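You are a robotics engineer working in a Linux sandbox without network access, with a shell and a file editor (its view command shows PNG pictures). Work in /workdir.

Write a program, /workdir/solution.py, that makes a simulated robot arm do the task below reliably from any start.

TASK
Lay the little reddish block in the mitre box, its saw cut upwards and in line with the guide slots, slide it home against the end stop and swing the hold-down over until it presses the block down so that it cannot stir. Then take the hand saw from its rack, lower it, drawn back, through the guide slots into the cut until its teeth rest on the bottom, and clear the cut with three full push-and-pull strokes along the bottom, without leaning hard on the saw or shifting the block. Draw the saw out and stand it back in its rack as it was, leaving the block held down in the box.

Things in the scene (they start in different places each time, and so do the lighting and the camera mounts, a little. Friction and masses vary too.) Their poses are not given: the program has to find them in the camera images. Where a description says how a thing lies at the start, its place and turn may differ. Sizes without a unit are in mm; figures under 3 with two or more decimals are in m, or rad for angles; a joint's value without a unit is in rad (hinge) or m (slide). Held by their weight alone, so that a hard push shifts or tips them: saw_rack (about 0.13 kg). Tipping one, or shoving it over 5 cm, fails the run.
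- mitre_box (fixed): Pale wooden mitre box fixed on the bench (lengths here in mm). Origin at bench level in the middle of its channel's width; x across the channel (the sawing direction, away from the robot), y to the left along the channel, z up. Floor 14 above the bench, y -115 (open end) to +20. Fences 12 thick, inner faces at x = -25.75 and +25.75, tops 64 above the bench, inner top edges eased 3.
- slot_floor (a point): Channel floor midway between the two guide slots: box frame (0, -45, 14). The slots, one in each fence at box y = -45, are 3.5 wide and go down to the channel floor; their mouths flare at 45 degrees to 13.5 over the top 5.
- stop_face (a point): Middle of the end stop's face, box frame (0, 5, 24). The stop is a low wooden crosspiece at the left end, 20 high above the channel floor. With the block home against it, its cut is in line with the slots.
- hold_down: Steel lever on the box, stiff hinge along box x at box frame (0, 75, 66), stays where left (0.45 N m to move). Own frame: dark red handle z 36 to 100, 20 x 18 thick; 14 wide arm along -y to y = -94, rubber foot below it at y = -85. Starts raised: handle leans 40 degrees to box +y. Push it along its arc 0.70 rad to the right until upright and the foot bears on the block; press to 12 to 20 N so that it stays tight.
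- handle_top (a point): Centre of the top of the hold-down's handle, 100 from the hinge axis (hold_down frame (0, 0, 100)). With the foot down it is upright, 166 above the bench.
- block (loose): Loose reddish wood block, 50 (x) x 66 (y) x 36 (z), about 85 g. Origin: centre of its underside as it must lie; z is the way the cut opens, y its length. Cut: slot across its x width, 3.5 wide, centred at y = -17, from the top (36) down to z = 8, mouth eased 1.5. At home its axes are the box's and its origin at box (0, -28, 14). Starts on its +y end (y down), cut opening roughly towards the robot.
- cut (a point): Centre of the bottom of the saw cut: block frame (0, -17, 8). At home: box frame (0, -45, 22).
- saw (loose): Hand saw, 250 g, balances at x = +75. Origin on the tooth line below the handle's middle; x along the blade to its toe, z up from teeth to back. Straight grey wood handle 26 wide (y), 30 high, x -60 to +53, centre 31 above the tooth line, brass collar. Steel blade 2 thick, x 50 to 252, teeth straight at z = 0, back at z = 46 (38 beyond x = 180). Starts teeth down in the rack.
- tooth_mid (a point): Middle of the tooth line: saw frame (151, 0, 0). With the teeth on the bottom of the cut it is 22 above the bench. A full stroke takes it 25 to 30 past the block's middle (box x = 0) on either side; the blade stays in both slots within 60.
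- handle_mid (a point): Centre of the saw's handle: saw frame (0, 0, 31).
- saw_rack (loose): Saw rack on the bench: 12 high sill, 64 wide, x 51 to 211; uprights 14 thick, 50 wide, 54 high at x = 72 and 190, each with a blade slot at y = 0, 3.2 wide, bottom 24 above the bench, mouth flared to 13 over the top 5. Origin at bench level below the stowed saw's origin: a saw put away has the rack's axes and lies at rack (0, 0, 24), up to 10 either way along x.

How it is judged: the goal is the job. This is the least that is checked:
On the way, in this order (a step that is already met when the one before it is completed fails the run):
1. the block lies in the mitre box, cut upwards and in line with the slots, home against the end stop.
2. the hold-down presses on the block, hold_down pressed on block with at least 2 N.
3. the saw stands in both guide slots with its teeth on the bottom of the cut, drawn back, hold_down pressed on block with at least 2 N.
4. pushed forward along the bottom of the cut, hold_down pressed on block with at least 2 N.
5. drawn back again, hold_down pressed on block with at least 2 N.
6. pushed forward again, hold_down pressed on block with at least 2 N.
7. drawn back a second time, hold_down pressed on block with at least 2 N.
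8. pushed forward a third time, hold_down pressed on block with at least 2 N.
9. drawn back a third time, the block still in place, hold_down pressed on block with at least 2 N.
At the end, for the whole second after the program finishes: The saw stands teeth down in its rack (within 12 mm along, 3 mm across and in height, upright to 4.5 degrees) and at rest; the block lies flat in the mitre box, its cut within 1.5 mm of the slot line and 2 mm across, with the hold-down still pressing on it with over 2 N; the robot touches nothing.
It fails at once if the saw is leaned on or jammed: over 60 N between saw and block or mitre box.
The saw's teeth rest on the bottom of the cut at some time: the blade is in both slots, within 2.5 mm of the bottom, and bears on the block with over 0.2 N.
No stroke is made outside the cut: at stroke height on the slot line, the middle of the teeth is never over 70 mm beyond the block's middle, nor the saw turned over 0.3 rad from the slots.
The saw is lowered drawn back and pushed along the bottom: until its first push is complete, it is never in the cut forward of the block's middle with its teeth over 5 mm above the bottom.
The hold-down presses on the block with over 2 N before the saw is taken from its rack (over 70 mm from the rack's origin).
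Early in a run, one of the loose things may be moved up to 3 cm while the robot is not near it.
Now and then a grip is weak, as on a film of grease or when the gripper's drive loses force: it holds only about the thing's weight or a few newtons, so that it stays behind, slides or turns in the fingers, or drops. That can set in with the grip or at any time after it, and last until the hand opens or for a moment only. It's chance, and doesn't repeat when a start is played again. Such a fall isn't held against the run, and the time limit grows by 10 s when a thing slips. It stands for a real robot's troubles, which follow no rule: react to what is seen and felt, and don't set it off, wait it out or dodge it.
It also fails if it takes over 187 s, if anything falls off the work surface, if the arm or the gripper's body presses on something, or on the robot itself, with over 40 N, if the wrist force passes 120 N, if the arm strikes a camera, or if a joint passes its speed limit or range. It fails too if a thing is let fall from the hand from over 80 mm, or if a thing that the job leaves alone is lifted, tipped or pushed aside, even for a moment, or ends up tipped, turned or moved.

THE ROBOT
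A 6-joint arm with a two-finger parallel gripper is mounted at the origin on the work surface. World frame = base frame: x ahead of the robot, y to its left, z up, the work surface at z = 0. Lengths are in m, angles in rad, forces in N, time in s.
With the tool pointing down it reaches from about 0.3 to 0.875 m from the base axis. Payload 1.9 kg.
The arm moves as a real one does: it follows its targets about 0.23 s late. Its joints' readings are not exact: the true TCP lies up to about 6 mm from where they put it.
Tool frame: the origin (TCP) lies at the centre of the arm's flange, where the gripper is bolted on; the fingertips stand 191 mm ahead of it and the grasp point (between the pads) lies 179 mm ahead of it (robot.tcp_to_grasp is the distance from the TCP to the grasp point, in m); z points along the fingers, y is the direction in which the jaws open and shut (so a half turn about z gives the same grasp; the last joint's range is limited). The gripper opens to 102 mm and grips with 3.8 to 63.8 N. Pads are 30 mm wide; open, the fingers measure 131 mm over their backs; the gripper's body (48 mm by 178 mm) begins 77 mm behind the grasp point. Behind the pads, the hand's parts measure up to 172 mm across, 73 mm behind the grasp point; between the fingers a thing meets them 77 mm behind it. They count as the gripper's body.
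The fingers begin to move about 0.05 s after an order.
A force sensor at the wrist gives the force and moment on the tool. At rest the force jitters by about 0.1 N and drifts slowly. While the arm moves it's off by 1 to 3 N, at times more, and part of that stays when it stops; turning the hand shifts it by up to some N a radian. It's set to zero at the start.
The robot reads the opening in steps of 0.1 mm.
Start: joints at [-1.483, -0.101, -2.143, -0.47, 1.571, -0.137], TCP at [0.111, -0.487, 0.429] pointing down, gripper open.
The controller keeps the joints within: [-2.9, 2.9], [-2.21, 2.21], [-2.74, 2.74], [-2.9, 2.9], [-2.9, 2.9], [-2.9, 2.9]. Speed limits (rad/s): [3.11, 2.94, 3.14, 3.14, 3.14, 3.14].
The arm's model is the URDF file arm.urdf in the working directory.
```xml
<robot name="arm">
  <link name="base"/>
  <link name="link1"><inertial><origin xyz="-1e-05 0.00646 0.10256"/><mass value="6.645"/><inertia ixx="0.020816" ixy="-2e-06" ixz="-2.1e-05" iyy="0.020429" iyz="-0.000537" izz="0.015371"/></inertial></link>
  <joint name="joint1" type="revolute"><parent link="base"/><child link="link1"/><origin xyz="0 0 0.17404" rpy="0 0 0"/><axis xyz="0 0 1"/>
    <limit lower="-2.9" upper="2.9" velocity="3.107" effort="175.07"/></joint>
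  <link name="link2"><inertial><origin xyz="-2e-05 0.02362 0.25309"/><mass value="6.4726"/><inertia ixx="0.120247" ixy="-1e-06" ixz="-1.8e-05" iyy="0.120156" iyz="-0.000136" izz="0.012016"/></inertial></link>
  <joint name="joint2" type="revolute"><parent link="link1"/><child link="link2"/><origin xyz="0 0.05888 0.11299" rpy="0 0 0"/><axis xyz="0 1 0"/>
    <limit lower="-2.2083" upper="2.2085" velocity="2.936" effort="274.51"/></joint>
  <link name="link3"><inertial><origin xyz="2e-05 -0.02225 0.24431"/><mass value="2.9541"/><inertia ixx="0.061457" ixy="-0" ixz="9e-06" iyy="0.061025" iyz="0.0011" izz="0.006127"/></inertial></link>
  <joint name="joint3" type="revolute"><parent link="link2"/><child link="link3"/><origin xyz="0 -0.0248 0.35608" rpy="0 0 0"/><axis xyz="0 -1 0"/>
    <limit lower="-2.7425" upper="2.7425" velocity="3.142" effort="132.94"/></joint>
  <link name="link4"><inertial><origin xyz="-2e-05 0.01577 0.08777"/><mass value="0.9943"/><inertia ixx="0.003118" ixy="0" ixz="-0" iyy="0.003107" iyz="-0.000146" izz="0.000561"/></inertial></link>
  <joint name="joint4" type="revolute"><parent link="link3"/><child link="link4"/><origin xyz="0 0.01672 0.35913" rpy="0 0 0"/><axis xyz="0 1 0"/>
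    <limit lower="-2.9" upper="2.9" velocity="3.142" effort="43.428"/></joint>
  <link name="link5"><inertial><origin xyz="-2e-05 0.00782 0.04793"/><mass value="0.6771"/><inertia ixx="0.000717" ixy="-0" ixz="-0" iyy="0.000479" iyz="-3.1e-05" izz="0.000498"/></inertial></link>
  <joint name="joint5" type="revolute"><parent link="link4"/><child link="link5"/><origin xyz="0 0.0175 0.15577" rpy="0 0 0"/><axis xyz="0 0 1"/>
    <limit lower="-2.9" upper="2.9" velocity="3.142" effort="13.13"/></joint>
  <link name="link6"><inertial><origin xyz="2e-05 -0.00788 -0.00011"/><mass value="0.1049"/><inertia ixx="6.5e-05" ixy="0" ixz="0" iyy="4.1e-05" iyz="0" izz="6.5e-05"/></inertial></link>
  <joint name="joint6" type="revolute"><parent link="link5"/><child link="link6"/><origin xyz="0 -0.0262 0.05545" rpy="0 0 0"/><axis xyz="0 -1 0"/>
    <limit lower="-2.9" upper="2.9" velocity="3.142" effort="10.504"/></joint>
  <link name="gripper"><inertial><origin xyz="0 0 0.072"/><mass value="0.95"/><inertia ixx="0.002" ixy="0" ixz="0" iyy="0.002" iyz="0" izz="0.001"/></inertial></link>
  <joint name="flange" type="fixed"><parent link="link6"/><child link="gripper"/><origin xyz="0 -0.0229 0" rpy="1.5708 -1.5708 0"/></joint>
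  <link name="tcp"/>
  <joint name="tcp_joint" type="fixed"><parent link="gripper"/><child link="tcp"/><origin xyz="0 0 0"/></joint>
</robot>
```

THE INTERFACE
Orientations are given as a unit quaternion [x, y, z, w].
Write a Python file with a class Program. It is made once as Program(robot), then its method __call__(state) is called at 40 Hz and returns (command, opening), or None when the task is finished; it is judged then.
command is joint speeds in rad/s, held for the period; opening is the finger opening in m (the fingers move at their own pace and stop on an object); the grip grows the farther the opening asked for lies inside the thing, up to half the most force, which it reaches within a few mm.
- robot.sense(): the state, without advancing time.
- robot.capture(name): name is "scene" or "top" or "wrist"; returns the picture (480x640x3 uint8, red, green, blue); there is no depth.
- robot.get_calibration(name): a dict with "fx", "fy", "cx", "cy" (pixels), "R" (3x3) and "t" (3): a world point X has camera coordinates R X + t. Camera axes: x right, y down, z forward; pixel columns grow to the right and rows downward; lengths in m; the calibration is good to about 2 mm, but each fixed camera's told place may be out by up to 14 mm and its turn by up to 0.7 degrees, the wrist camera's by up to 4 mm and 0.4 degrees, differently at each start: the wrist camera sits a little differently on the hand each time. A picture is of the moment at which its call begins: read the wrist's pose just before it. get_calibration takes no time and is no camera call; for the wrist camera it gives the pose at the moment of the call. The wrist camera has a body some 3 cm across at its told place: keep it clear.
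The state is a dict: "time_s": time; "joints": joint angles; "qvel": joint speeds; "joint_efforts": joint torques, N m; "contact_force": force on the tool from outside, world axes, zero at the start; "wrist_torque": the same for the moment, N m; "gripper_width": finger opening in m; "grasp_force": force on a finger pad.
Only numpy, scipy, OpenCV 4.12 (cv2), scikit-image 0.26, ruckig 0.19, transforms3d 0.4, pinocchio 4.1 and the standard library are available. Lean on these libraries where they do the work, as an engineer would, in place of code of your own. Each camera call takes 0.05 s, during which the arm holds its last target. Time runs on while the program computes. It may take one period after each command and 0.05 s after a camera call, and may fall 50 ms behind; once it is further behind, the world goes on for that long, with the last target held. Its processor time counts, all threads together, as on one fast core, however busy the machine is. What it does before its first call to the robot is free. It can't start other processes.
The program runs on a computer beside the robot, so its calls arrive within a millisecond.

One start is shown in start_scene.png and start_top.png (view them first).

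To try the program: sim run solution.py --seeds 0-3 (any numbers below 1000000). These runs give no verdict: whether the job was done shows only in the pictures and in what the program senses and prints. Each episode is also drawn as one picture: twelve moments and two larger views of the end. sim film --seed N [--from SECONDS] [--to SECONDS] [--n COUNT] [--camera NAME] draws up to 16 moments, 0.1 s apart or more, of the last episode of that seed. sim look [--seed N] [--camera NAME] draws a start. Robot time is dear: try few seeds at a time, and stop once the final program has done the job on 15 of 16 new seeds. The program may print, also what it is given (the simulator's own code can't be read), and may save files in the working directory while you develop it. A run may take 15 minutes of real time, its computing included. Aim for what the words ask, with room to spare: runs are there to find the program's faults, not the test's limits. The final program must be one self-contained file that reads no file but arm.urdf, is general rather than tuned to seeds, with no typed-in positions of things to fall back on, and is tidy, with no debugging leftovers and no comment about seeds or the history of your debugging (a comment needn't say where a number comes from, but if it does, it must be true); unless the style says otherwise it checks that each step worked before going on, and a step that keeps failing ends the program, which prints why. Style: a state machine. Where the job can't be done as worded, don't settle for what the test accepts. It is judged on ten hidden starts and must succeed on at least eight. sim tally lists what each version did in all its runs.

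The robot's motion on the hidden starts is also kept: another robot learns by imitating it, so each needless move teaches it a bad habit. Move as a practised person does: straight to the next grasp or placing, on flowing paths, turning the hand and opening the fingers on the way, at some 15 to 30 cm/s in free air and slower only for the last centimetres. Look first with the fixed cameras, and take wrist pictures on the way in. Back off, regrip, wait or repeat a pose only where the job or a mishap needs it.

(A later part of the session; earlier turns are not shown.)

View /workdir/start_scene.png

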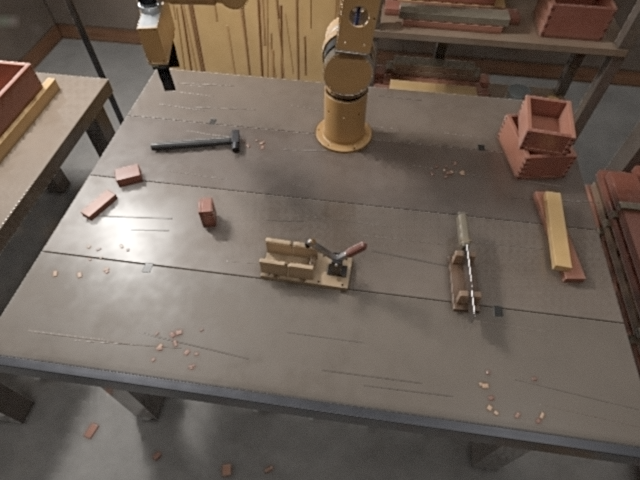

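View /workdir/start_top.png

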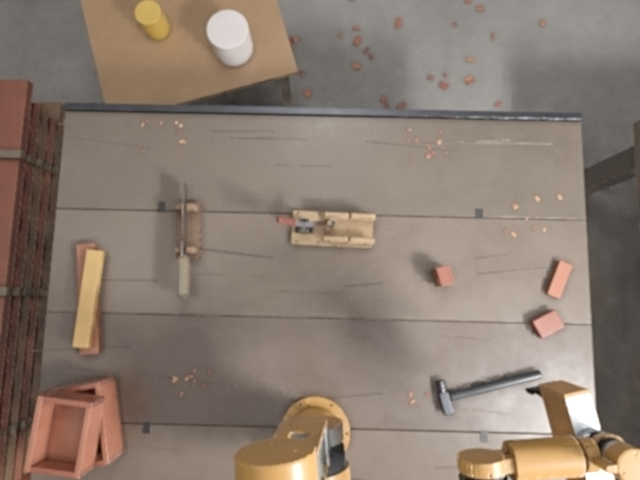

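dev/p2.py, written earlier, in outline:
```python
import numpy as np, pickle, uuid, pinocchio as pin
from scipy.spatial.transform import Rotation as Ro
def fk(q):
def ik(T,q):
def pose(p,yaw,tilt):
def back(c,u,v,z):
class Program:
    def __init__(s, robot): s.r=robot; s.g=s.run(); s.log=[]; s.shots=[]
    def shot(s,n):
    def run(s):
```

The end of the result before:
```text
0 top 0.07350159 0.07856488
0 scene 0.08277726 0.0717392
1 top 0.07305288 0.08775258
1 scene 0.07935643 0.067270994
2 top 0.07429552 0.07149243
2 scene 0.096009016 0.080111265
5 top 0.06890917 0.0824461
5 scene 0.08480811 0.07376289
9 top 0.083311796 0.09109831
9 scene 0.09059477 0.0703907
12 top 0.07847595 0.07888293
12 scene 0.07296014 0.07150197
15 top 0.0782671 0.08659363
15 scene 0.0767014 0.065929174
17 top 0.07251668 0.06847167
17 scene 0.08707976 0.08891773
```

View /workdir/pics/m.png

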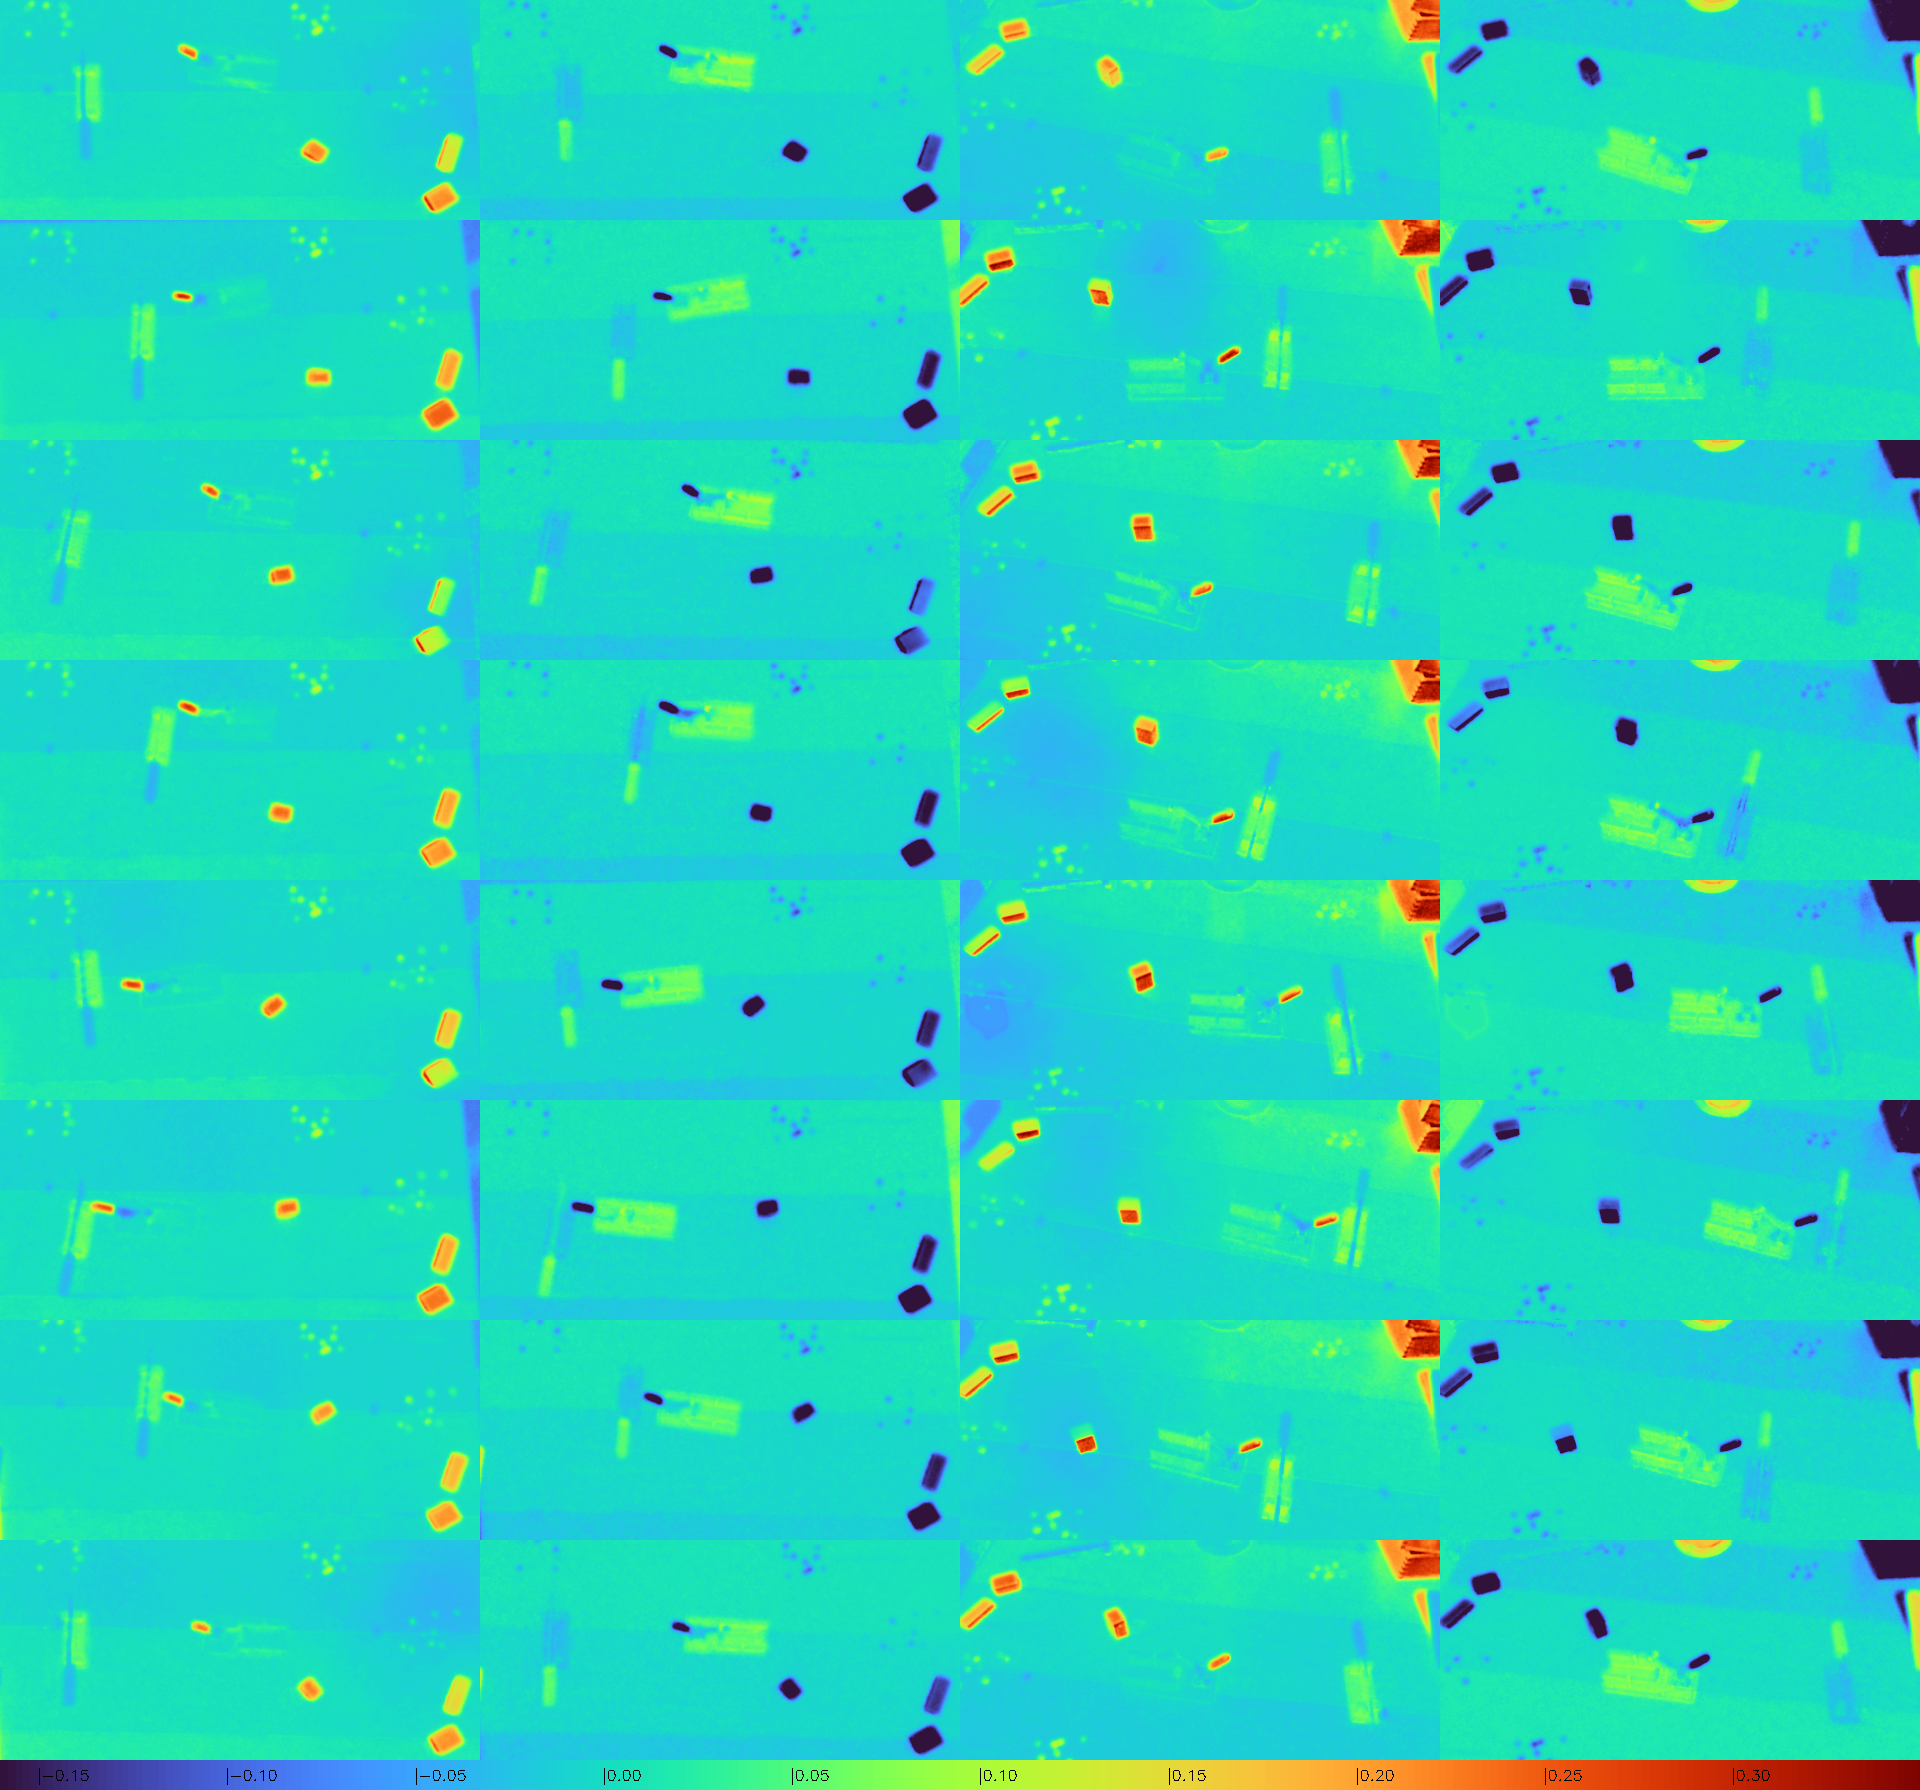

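```bash
cd /workdir; cat > dev/a2.py <<'E'
# triangulate hand-picked corners in the survey views (camera poses from PnP on listed dimensions)
import pickle,numpy as np,cv2,sys
sys.path.insert(0,'dev')
from p2 import fk
np.set_printoptions(precision=1,suppress=True)
S=pickle.load(open('dev/data/survey_0.pkl','rb'))['shots'][3:]
def tri(obs):
    A=np.zeros((3,3));b=np.zeros(3)
    for U,V in obs:
        i=int(V//480)*3+int(U//640);c=S[i][2];R=np.array(c['R']);o=-R.T@c['t'];d=R.T@[(U%640-c['cx'])/c['fx'],(V%480-c['cy'])/c['fy'],1];d/=np.linalg.norm(d)
        o=o+R.T@[-.002,-.002,0]
        P=np.eye(3)-np.outer(d,d);A+=P;b+=P@o
    return np.linalg.solve(A,b)
P=dict(mark=[(1567,242),(313,693),(964,780),(1672,651),(389,1203),(1229,1154)],
 pFL=[(1623,78),(368,551),(867,569),(1435,567),(1003,1073)],pNL=[(1510,79),(250,553),(766,656),(1440,708),(132,1268)],
 pFR=[(1642,342),(405,791),(1082,811),(1787,584)],pNR=[(1492,344),(225,794)],
 fFR=[(1091,836),(1817,605),(528,1119),(399,733)],fFL=[(939,669),(1573,591),(1165,1100)],fNL=[(1568,724),(275,1241),(846,749)],fNR=[(1797,732),(998,919),(231,737)],
 s1=[(1616,90),(873,590),(1457,578),(1025,1084)],s2=[(1518,92),(786,666),(1461,700),(156,1256)],s3=[(931,654),(1552,583),(1118,1088)],s4=[(843,731),(1549,704),(256,1261)],s5=[(1565,159),(311,608),(1587,652),(299,1190),(1156,1157)],
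 knob=[(884,712),(1574,688),(281,1119),(1220,1201)],htop=[(703,510),(958,1197)],
 b1=[(1546,128),(287,590),(231,1219)],b2=[(1588,128),(332,590),(1524,619),(234,1170)])
X={k:tri(v) for k,v in P.items()}
y=X['s1']+X['s2']-2*X['mark'];y[2]=0;y/=np.linalg.norm(y);R=np.c_[np.cross(y,[0,0,1]),y,[0,0,1]]
print(X['mark']*1e3,np.arctan2(R[1,0],R[0,0]))
for k in X: print(k,R.T@(X[k]-X['mark'])*1e3+[0,-45,14])
P=dict(collar=[(1491,1252),(340,1714),(1626,1737),(925,1690)],bl=[(1476,1228),(338,1686),(1623,1702),(951,1691)],step=[(1463,1011),(1177,1676)],rear=[(349,1872),(1495,1410),(760,1702)])
X={k:tri(v) for k,v in P.items()}
x=X['step']-X['bl'];x[2]=0;x/=np.linalg.norm(x);R=np.c_[x,np.cross([0,0,1],x),[0,0,1]];print(X['step']*1e3,np.arctan2(x[1],x[0]))
for k in X: print(k,R.T@(X[k]-X['step'])*1e3+[180,0,46])
cv2.imwrite('pics/m.png',np.vstack([cv2.resize(S[10][1][190:360,100:640],None,fx=3.5,fy=3.5,interpolation=2),np.hstack([cv2.resize(S[3][1][60:330,180:450],None,fx=3.5,fy=3.5,interpolation=2),cv2.resize(S[6][1][100:370,270:540],None,fx=3.5,fy=3.5,interpolation=2)])])[...,::-1])
E
python3 dev/a2.py
```

View /workdir/pics/m.png

```text
[ 649.3 -119.5   11.6] -0.14368378703387139
mark [  0. -45.  14.]
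pFL [ 47.1 110.8  12. ]
pNL [-47.3 112.   11.6]
pFR [  46.4 -116.    12.9]
pNR [ -46.1 -116.9   16.6]
fFR [  37.5 -115.9   63.4]
fFL [37.6 20.2 55. ]
fNL [-38.   20.9  65.1]
fNR [ -37.7 -116.2   63. ]
s1 [40.4 96.5 12.6]
s2 [-40.4  97.   13. ]
s3 [40.5 35.6 14.8]
s4 [-40.3  36.2  16.8]
s5 [ 0.1 11.7 33.5]
knob [  0.3  16.  129.1]
htop [  0.7 138.3 139.6]
b1 [-15.8  53.3  17.8]
b2 [16.7 54.5 16. ]
[639.7 332.5  63.1] 0.07425531740208463
collar [33.5 -1.8 50.2]
bl [48.1  0.  49.7]
step [180.   0.  46.]
rear [-58.8  -0.4  48.7]
```

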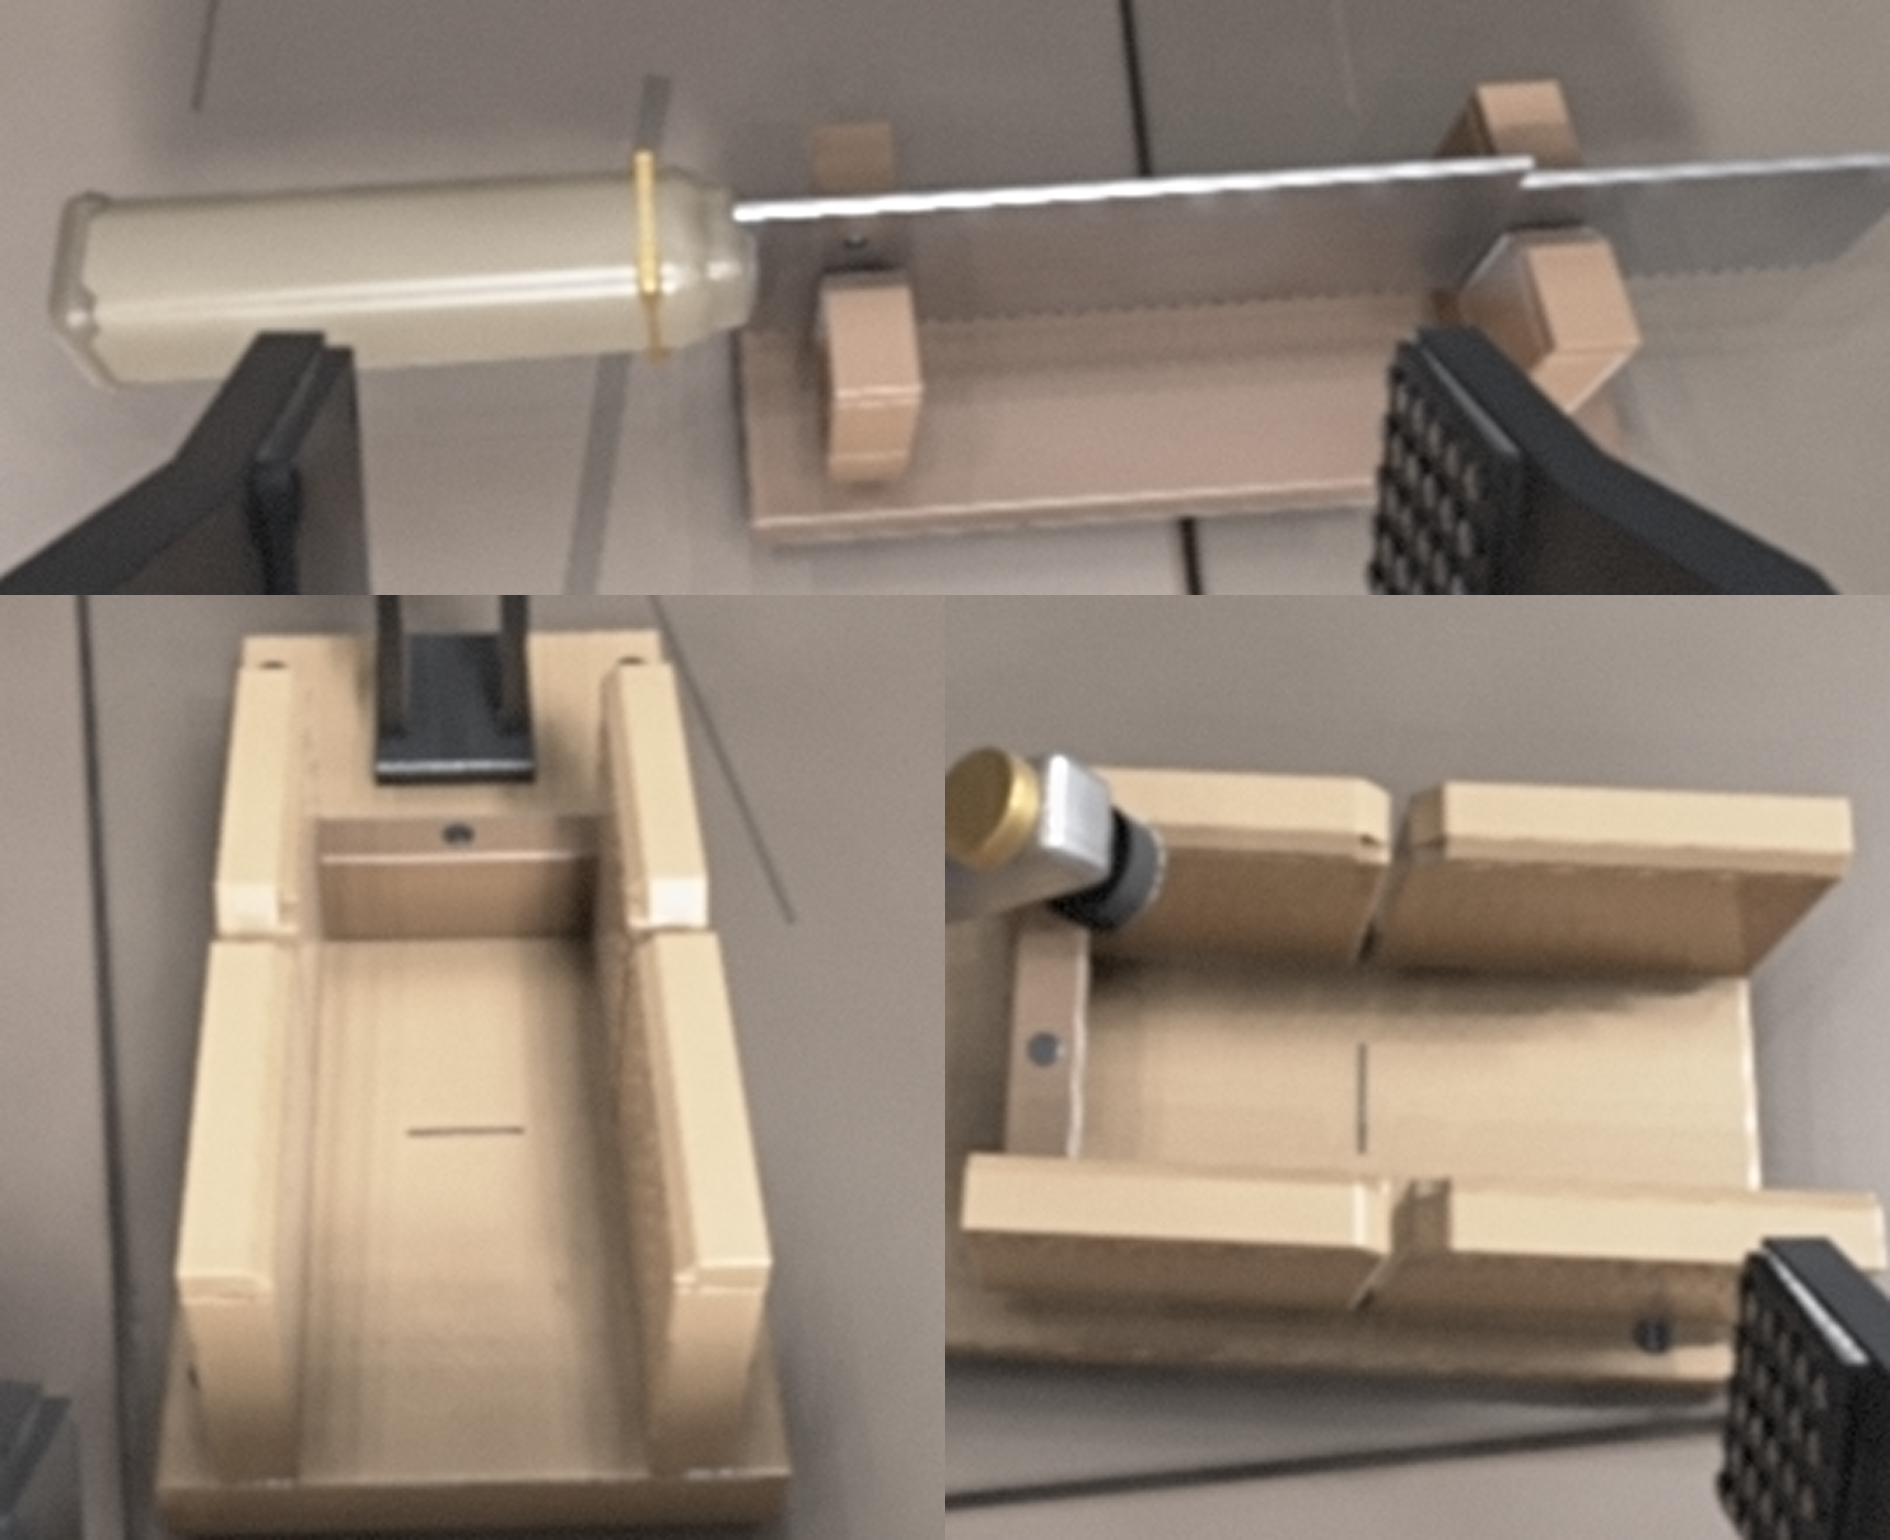

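```bash
cd /workdir; cat > dev/part1.py <<'E'
"""Clamp a block in a mitre box, clear its saw cut and put the saw away.

The things are found by fitting their outlines to the camera pictures: roughly
in the fixed cameras, then closely in wrist pictures taken on the way in.  The
hand moves in overlapping smooth strokes and feels for contacts with the wrist
sensor.  The job itself is the state machine in `Program`.

Poses are 4x4 matrices.  Lengths are in metres unless multiplied by MM; the
solids of the models are given in millimetres.
"""
import itertools
from functools import cached_property

import cv2
import numpy as np
import pinocchio as pin
from scipy.spatial import ConvexHull

cv2.setNumThreads(1)

MM = 1e-3
DT = 0.025
X, Y, Z = np.eye(3)


# ------------------------------------------------------------------ geometry

def mm(x, y, z):
    return np.array([x, y, z]) * MM


def rot(vector):
    return pin.exp3(np.asarray(vector, float))


def pose(position=(0, 0, 0), rotation=np.eye(3)):
    T = np.eye(4)
    T[:3, :3], T[:3, 3] = rotation, position
    return T


def inv(T):
    return pose(-T[:3, :3].T @ T[:3, 3], T[:3, :3].T)


def apply(T, points):
    return points @ T[:3, :3].T + T[:3, 3]


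def shifted(T, offset):
    return pose(T[:3, 3] + offset, T[:3, :3])


def turn_between(A, B):
    """Rotation vector, in world axes, that takes A's axes to B's."""
    return pin.log3(B[:3, :3] @ A[:3, :3].T)


def norm(v):
    return np.linalg.norm(v, axis=-1)


def unit(v):
    return v / np.maximum(norm(v), 1e-12)[..., None]


def heading(v):
    return np.arctan2(v[1], v[0])


# -------------------------------------------------------------------- models

def cuboid(xs, ys, zs):
    return list(itertools.product(xs, ys, zs))


class Shape:
    """A rigid thing made of convex solids, with points strung along its edges.

    `screens` are solids that hide what is behind them but whose own edges are
    not known well enough to be fitted.
    """

    def __init__(self, solids=(), screens=(), step=4.0):
        hulls = [ConvexHull(np.array(s, float) * MM) for s in (*solids, *screens)]
        self.corners = [h.points[h.vertices] for h in hulls]
        faces = [np.unique(h.equations.round(7), axis=0) for h in hulls]
        self.planes = np.vstack(faces)
        self.first_plane = np.cumsum([0] + [len(f) for f in faces[:-1]])
        rows = [r for h in hulls[:len(solids)] for r in self._edge_rows(h, step * MM)]
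        if rows:
            rows = np.array(rows)
            rows = rows[~self._buried(*rows.transpose(1, 0, 2))]
            self.points, self.tangents, self.normal_a, self.normal_b = rows.transpose(1, 0, 2)

    @staticmethod
    def _edge_rows(hull, step):
        for i, neighbours in enumerate(hull.neighbors):
            for k, j in enumerate(neighbours):
                na, nb = hull.equations[i, :3], hull.equations[j, :3]
                if i < j and na @ nb < 0.99:
                    a, b = hull.points[np.delete(hull.simplices[i], k)]
                    count = int(round(norm(b - a) / step))
                    for s in range(count):
                        yield a + (b - a) * (s + 0.5) / count, unit(b - a), na, nb

    def _buried(self, points, _, na, nb):
        """Edge points that lie inside another solid or on a flush joint."""
        cos = np.sum(na * nb, axis=1, keepdims=True)
        buried = self.contains(points + 0.1 * MM * (na + nb))
        for n, other in ((na, nb), (nb, na)):
            beyond = points + 0.1 * MM * unit(other - cos * n)
            buried |= self.contains(beyond - 0.02 * MM * n)
        on_top = self.contains(points + 0.1 * MM * (na + nb))
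        open_side = (~self.contains(points + 0.1 * MM * (na - nb))
                     | ~self.contains(points + 0.1 * MM * (nb - na)))
        return buried & ~(on_top & open_side)

    def distance(self, points):
        """Signed distance of the points from the shape (a lower bound outside it)."""
        heights = points @ self.planes[:, :3].T + self.planes[:, 3]
        return np.maximum.reduceat(heights, self.first_plane, axis=1).min(axis=1)

    def contains(self, points):
        return self.distance(points) < 0

    def hides(self, points, eye):
        """Whether the shape lies between each point and the eye (all in its frame)."""
        at_point = points @ self.planes[:, :3].T + self.planes[:, 3] + 0.15 * MM
        slope = self.planes[:, :3] @ eye + self.planes[:, 3] + 0.15 * MM - at_point
        crossing = -at_point / np.where(slope == 0, 1e-12, slope)
        enter = np.maximum.reduceat(np.where(slope < 0, crossing, 0), self.first_plane, axis=1)
        leave = np.minimum.reduceat(np.where(slope < 0, 1, crossing), self.first_plane, axis=1)
        return (enter < leave).any(axis=1)


def fence(side, y_slot, y_end):
    """One half of a fence, from its guide slot to its end."""
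    y_flare = y_slot + np.copysign(5, y_end - y_slot)
    return (cuboid((side * 25.75, side * 37.75), (y_slot, y_end), (14, 59))
            + cuboid((side * 25.75,), (0.6 * y_slot + 0.4 * y_flare, y_end), (61,))
            + cuboid((side * 28.75, side * 37.75), (y_flare, y_end), (64,)))


def rack_post(x, side):
    return (cuboid((x - 7, x + 7), (side * 1.6, side * 25), (12, 49))
            + cuboid((x - 7, x + 7), (side * 6.5, side * 25), (54,)))


BOX = Shape([cuboid((-45.75, 45.75), (-115, 110), (0, 14)),
             cuboid((-25.75, 25.75), (5, 17), (14, 34)),
             *(fence(side, *ys) for side in (-1, 1) for ys in ((-46.75, -115), (-43.25, 20)))],
            screens=[cuboid((-18, 18), (52, 104), (14, 20)) + cuboid((-18, 18), (62, 88), (80,))],
            step=5.0)
LEVER = Shape([cuboid((-10, 10), (-6, 6), (38, 97)) + cuboid((-7, 7), (-9, 9), (38, 97))
               + cuboid((-7, 7), (-6, 6), (36, 100))],
              screens=[cuboid((-9, 9), (-96, 9), (-8, 8)), cuboid((-9, 9), (-8, 8), (0, 35)),
                       cuboid((-11, 11), (-96, -72), (-18, 14))])
BLOCK = Shape([cuboid((-25, 25), (-33, 33), (-18, 18))], step=2.5)
SAW_SOLIDS = [cuboid((-60, 41), (-13, 13), (19, 43)) + cuboid((-60, 41), (-10, 10), (16, 46)),
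              cuboid((50, 180), (-1, 1), (0, 46)), cuboid((180, 252), (-1, 1), (0, 38))]
SAW_NECK = cuboid((40,), (-13.2, 13.2), (15.8, 46.2)) + cuboid((53,), (-9, 9), (20, 42))
RACK_SOLIDS = [cuboid((51, 211), (-32, 32), (0, 12)),
               *(rack_post(x, side) for x in (72, 190) for side in (-1, 1))]
SAW = Shape(SAW_SOLIDS, [SAW_NECK])
RACK = Shape(RACK_SOLIDS)
STOWED_SAW = Shape(RACK_SOLIDS + [np.add(s, (0, 0, 24)) for s in SAW_SOLIDS],
                   [np.add(SAW_NECK, (0, 0, 24))], step=5.0)

# The hand's frame has the tool's axes and lies at the grasp point.  FINGER is
# the one on the +y side with its pad at y = 0; both shapes are drawn oversize.
FINGER = Shape(screens=[cuboid((-16.5, 16.5), (-0.7, 11), (-16, 13)),
                        cuboid((-17, 17), (1, 11), (-12,)) + cuboid((-21, 21), (1, 16), (-38, -76)),
                        cuboid((-24, 24), (0, 37), (-70, -80))])
PALM = Shape(screens=[cuboid((-26, 26), (-90, 90), (-77, -110)) + cuboid((-40, 40), (-90, 90), (-110,))])


def hand_parts(hand, width):
    return [(PALM, hand), (FINGER, hand @ pose(Y * width / 2)),
            (FINGER, hand @ pose(-Y * width / 2, rot(Z * np.pi)))]


def lever_pose(box, lean):
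    return box @ pose(mm(0, 75, 66), rot(-X * lean))


# -------------------------------------------------------------------- vision

class View:
    """A picture, the pose of its camera and the things known to be in the way."""

    def __init__(self, image, calibration, camera, screens=()):
        self.image, self.camera, self.screens = image, camera, list(screens)
        self.focal = np.array([calibration["fx"], calibration["fy"]])
        self.centre = np.array([calibration["cx"], calibration["cy"]])

    @cached_property
    def tones(self):
        """Log brightness, log red/green and log green/blue of each pixel."""
        logs = cv2.LUT(self.image, np.log(np.arange(256, dtype=np.float32) + 10))
        mix = np.array([[1 / 3, 1 / 3, 1 / 3], [1, -1, 0], [0, 1, -1]], np.float32)
        return cv2.GaussianBlur(cv2.transform(logs, mix), (5, 5), 0.7)

    def project(self, points):
        local = apply(inv(self.camera), points)
        return local[..., :2] / np.maximum(local[..., 2:], 0.01) * self.focal + self.centre

    def on_level(self, pixels, height):
        """The points at a given height that the pixels show."""
        flat = (np.asarray(pixels) - self.centre) / self.focal
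        rays = np.concatenate([flat, np.ones_like(flat[..., :1])], axis=-1) @ self.camera[:3, :3].T
        return self.camera[:3, 3] + rays * (height - self.camera[2, 3]) / rays[..., 2:]

    def sample(self, pixels):
        return cv2.remap(self.tones, pixels.astype(np.float32), None, cv2.INTER_LINEAR,
                         borderMode=cv2.BORDER_REPLICATE)

    def sees(self, points, screens=()):
        pixels = self.project(points)
        seen = np.all((pixels > 3) & (pixels < (636, 476)), axis=1)
        for shape, T in (*screens, *self.screens):
            back = inv(T)
            seen[seen] = ~shape.hides(apply(back, points[seen]), apply(back, self.camera[:3, 3]))
        return seen

    def outline(self, shape, T, screens=()):
        """The shape's edge points that show in this view: points, tangents, weights."""
        sight = unit(apply(inv(T), self.camera[:3, 3]) - shape.points)
        facing = [np.sum(n * sight, axis=1) for n in (shape.normal_a, shape.normal_b)]
        low, high = np.minimum(*facing), np.maximum(*facing)
        sharp = np.sum(shape.normal_a * shape.normal_b, axis=1) < 0.5
        keep = (high > 0) & ((low <= 0) | (sharp & (low > 0.15)))
        keep &= np.abs(np.sum(shape.tangents * sight, axis=1)) < 0.93
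        keep[keep] = self.sees(apply(T, shape.points[keep]), [(shape, T), *screens])
        return shape.points[keep], shape.tangents[keep], np.where(low[keep] <= 0, 1.0, 0.4)

    def normals(self, T, points, tangents):
        """Pixels of edge points and the directions across their edges in the picture."""
        pixels = self.project(apply(T, points))
        along = unit(self.project(apply(T, points + 0.5 * MM * tangents)) - pixels)
        return pixels, along[:, ::-1] * (-1, 1)

    def edges_near(self, pixels, normals, reach, gains):
        """Offset along each normal of the likeliest edge, and how clear that edge is."""
        steps = np.arange(-reach - 2, reach + 3)
        profile = self.sample(pixels[:, None] + normals[:, None] * steps[:, None])
        slope = norm((profile[:, 2:] - profile[:, :-2]) @ gains.T)
        left, mid, right = slope[:, :-2], slope[:, 1:-1], slope[:, 2:]
        clarity = mid ** 2 / (mid ** 2 + 0.08 ** 2) * ((mid >= left) & (mid > right))
        nearness = np.exp(-(steps[2:-2] / reach) ** 2)
        best = np.arange(len(pixels)), np.argmax(clarity * np.sqrt(mid) * nearness, axis=1)
        bend = np.maximum(2 * mid[best] - left[best] - right[best], 1e-6)
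        between = np.clip(0.5 * (right[best] - left[best]) / bend, -0.5, 0.5)
        return steps[2:-2][best[1]] + between, clarity[best]


# How much the tones count towards an edge: colour more than brightness, which shadows share.
ANY_EDGE = np.diag([1.0, 2.5, 2.5]).astype(np.float32)
RED_EDGE = np.array([[0.5, 0, 0], [0, 2.5, -1.5]], np.float32)


def fit_edges(view, outline, T, sigma, reaches=(8, 4, 2), gains=ANY_EDGE, axes=np.eye(3)):
    """Move pose T until the outline lies on the picture's edges.

    `sigma` says how far T may be out, along and about `axes`.  Returns the new
    pose and the share of the outline that an edge bears out.
    """
    points, tangents, weights = outline
    if len(points) < 12:
        return T, 0.0
    prior, moved = np.diag(np.asarray(sigma, float) ** -2), np.zeros(6)
    for reach in reaches:
        pixels, normals = view.normals(T, points, tangents)
        offsets, clarity = view.edges_near(pixels, normals, reach, gains)
        found = pixels + normals * offsets[:, None]
        for scale in (0.6 * reach, 0.4 * reach, 0.3 * reach):
            world = apply(T, points)
            local = apply(inv(view.camera), world)
            errors = np.sum((found - view.project(world)) * normals, axis=1)
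            pull = normals * view.focal / local[:, 2:]
            pull = np.c_[pull, -np.sum(pull * local[:, :2], axis=1) / local[:, 2]]
            pull = pull @ view.camera[:3, :3].T
            J = np.c_[pull @ axes, np.cross(world - T[:3, 3], pull) @ axes]
            w = 0.3 * weights * clarity / (1 + (errors / scale) ** 2) ** 2
            step = np.linalg.solve(J.T @ (J * w[:, None]) + prior, J.T @ (w * errors) - prior @ moved)
            moved += step
            T = pose(T[:3, 3] + axes @ step[:3], rot(axes @ step[3:]) @ T[:3, :3])
    return T, np.average(clarity * (np.abs(errors - J @ step) < 1.3), weights=weights)


def search_edges(view, shape, T, radius, yaws=(0.0,), screens=(), gains=ANY_EDGE, shrink=2):
    """Slide (by up to `radius`) and turn a thing on the bench to where its outline fits best."""
    tones = cv2.resize(view.tones, None, fx=1 / shrink, fy=1 / shrink, interpolation=cv2.INTER_AREA)
    tones = cv2.transform(tones, gains)
    gx, gy = (cv2.Sobel(tones, cv2.CV_32F, *d, scale=0.25) for d in ((1, 0), (0, 1)))
    total = np.ones((1, len(gains)), np.float32)
    xx, xy, yy = (cv2.transform(p, total) for p in (gx * gx, gx * gy, gy * gy))
    # Edge directions as doubled angles, so that matching them is a dot product.
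    field = cv2.GaussianBlur(np.dstack([xx - yy, 2 * xy]) / (xx + yy + 0.1 ** 2)[..., None], (3, 3), 0.7)
    middle = apply(T, shape.points.mean(axis=0))
    span = int(radius * view.focal[0] / norm(middle - view.camera[:3, 3]) / shrink) + 1
    field = cv2.copyMakeBorder(field, span, span, span, span, cv2.BORDER_CONSTANT)
    windows = np.lib.stride_tricks.sliding_window_view(
        np.ascontiguousarray(field.transpose(2, 0, 1)), (2 * span + 1,) * 2, axis=(1, 2))
    best_score, best = -np.inf, T
    for yaw in yaws:
        trial = pose(middle, rot(Z * yaw)) @ pose(-middle) @ T
        points, tangents, weights = view.outline(shape, trial, screens)
        if len(points) < 12:
            continue
        pixels, n = view.normals(trial, points, tangents)
        u, v = np.rint((pixels + 0.5) / shrink - 0.5).astype(int).T
        wanted = np.array([n[:, 0] ** 2 - n[:, 1] ** 2, 2 * n[:, 0] * n[:, 1]]) * weights / weights.sum()
        scores = np.tensordot(wanted.astype(np.float32), windows[:, v, u], 2)
        _, score, _, at = cv2.minMaxLoc(scores)
        if score > best_score:
            there = view.on_level(view.project(middle) + (np.array(at) - span) * shrink, middle[2])
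            best_score, best = score, shifted(trial, there - middle)
    return best, best_score
E
cat > dev/viz.py <<'E'
import numpy as np,cv2
from part1 import apply
def draw(view,items,z=2,crop=None):
    im=cv2.resize(view.image,None,fx=z,fy=z,interpolation=cv2.INTER_CUBIC)[...,::-1].copy()
    for k,(pts,T) in enumerate(items):
        for p in view.project(apply(T,pts)):
            cv2.circle(im,tuple(np.rint(((p+.5)*z-.5)*16).astype(int).tolist()),14,[(0,255,0),(255,0,0),(0,255,255),(255,0,255)][k%4],-1,16,4)
    return im
def grid(ims,n,fn='pics/m.png'):
    ims=list(ims)
    while len(ims)%n: ims.append(ims[0]*0)
    cv2.imwrite(fn,np.vstack([np.hstack(ims[i:i+n]) for i in range(0,len(ims),n)]))
E
cat > dev/a3.py <<'E'
import pickle,sys,time
sys.path.insert(0,'dev')
from part1 import *
from viz import *
from p2 import fk
from scipy.optimize import least_squares
np.set_printoptions(precision=2,suppress=True,linewidth=150)
S=pickle.load(open('dev/data/survey_0.pkl','rb'))['shots'][3:]
B=pose(mm(649.3,-119.5,11.6),rot(Z*-.1437))@pose(mm(0,45,-14))
ims=[];obs=[]
for i in range(2,8):
    _,im,c,st=S[i];cam=inv(pose(c['t'],c['R']));mount=inv(fk(st['joints']))@cam
    v=View(im,c,cam@pose(mm(-2,-2,0)),hand_parts(fk(st['joints'])@pose(Z*.1794),.102))
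    t=time.time();scr=[(LEVER,lever_pose(B,.7))]
    T,sc=search_edges(v,BOX,B,.02,screens=scr);t1=time.time()
    T,q=fit_edges(v,v.outline(BOX,T,scr),T,[.01,.01,.01,.01,.01,.05],(8,4,2,2))
    print(i,T[:3,3]*1e3,np.degrees(turn_between(B,T)),sc,q,t1-t,time.time()-t1)
    o=v.outline(BOX,T,scr);ims.append(draw(v,[(o[0],T),(v.outline(LEVER,lever_pose(T,.7))[0],lever_pose(T,.7))],1.5)[:600])
    px,n=v.normals(T,o[0],o[1]);off,cl=v.edges_near(px,n,2,ANY_EDGE);obs.append((st['joints'],o[0],px+n*off[:,None],n,cl*o[2]))
grid(ims,2)
def res(x):
    r=[]
    for q,P,px,n,w in obs:
        cam=fk(q+x[12:18]*1e-3)@mount@pose(x[6:9]*1e-3,rot(x[9:12]*1e-3));T=B@pose(x[:3]*1e-3,rot(x[3:6]*1e-3))
        l=apply(inv(cam)@T,P);u=l[:,:2]/l[:,2:];u=u*(1+x[21]*1e-3*(u**2).sum(1)[:,None])
        r.append(((u*(c['fx']+x[18])+[c['cx']+x[19],c['cy']+x[20]]-px)*n).sum(1)*np.sqrt(w))
    return np.r_[np.concatenate(r),x/sig]
for s in (1e-3,1):
    sig=np.array([50,50,50,.1,.1,100,3,3,3,4,4,4,3,3,3,3,3,3,10*s,2*s,2*s,100*s])
    R=least_squares(res,np.zeros(22),loss='cauchy',f_scale=.5,x_scale=sig);print(R.x,R.cost,np.median(abs(R.fun)))
E
python3 dev/a3.py
```

View /workdir/pics/m.png

```text
2 [656.33 -78.16   1.59] [-0.29 -0.43 -0.05] 0.5246955752372742 0.5743389799706071 0.0391545295715332 0.008487701416015625
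3 [655.55 -76.7   -0.72] [-0.29 -0.04  0.02] 0.5316852927207947 0.5751702179749536 0.024930953979492188 0.007684230804443359
4 [655.22 -75.56   1.17] [ 0.02 -0.02 -0.04] 0.6015822887420654 0.546962918380633 0.013979911804199219 0.0067174434661865234
5 [657.04 -73.45   1.92] [ 0.08 -0.52 -0.33] 0.6138452887535095 0.7217031457097058 0.016005277633666992 0.006658315658569336
6 [655.86 -73.69   0.4 ] [ 0.07 -0.23 -0.14] 0.6349883675575256 0.6272776700064884 0.01818990707397461 0.0074176788330078125
7 [657.11 -74.19   0.39] [-0.15 -0.16 -0.43] 0.6074971556663513 0.6461023228833809 0.011909961700439453 0.006104230880737305
[ 1.41  0.99 -0.54 -0.   -0.01 -8.71 -2.1  -4.38  1.41 -1.33  3.54  5.14  0.01  5.6   1.35  0.1   1.4   0.18  0.    0.    0.   -0.  ] 138.3479964073728 0.31905881523896595
[  2.7    1.76  -2.04  -0.    -0.    -7.29  -1.03  -4.53   0.72  -7.93  12.32   4.86   0.    10.17   5.15   0.02   3.79   0.28   3.23   6.55   3.66
 -18.83] 132.95393790016914 0.33934399757956335
```

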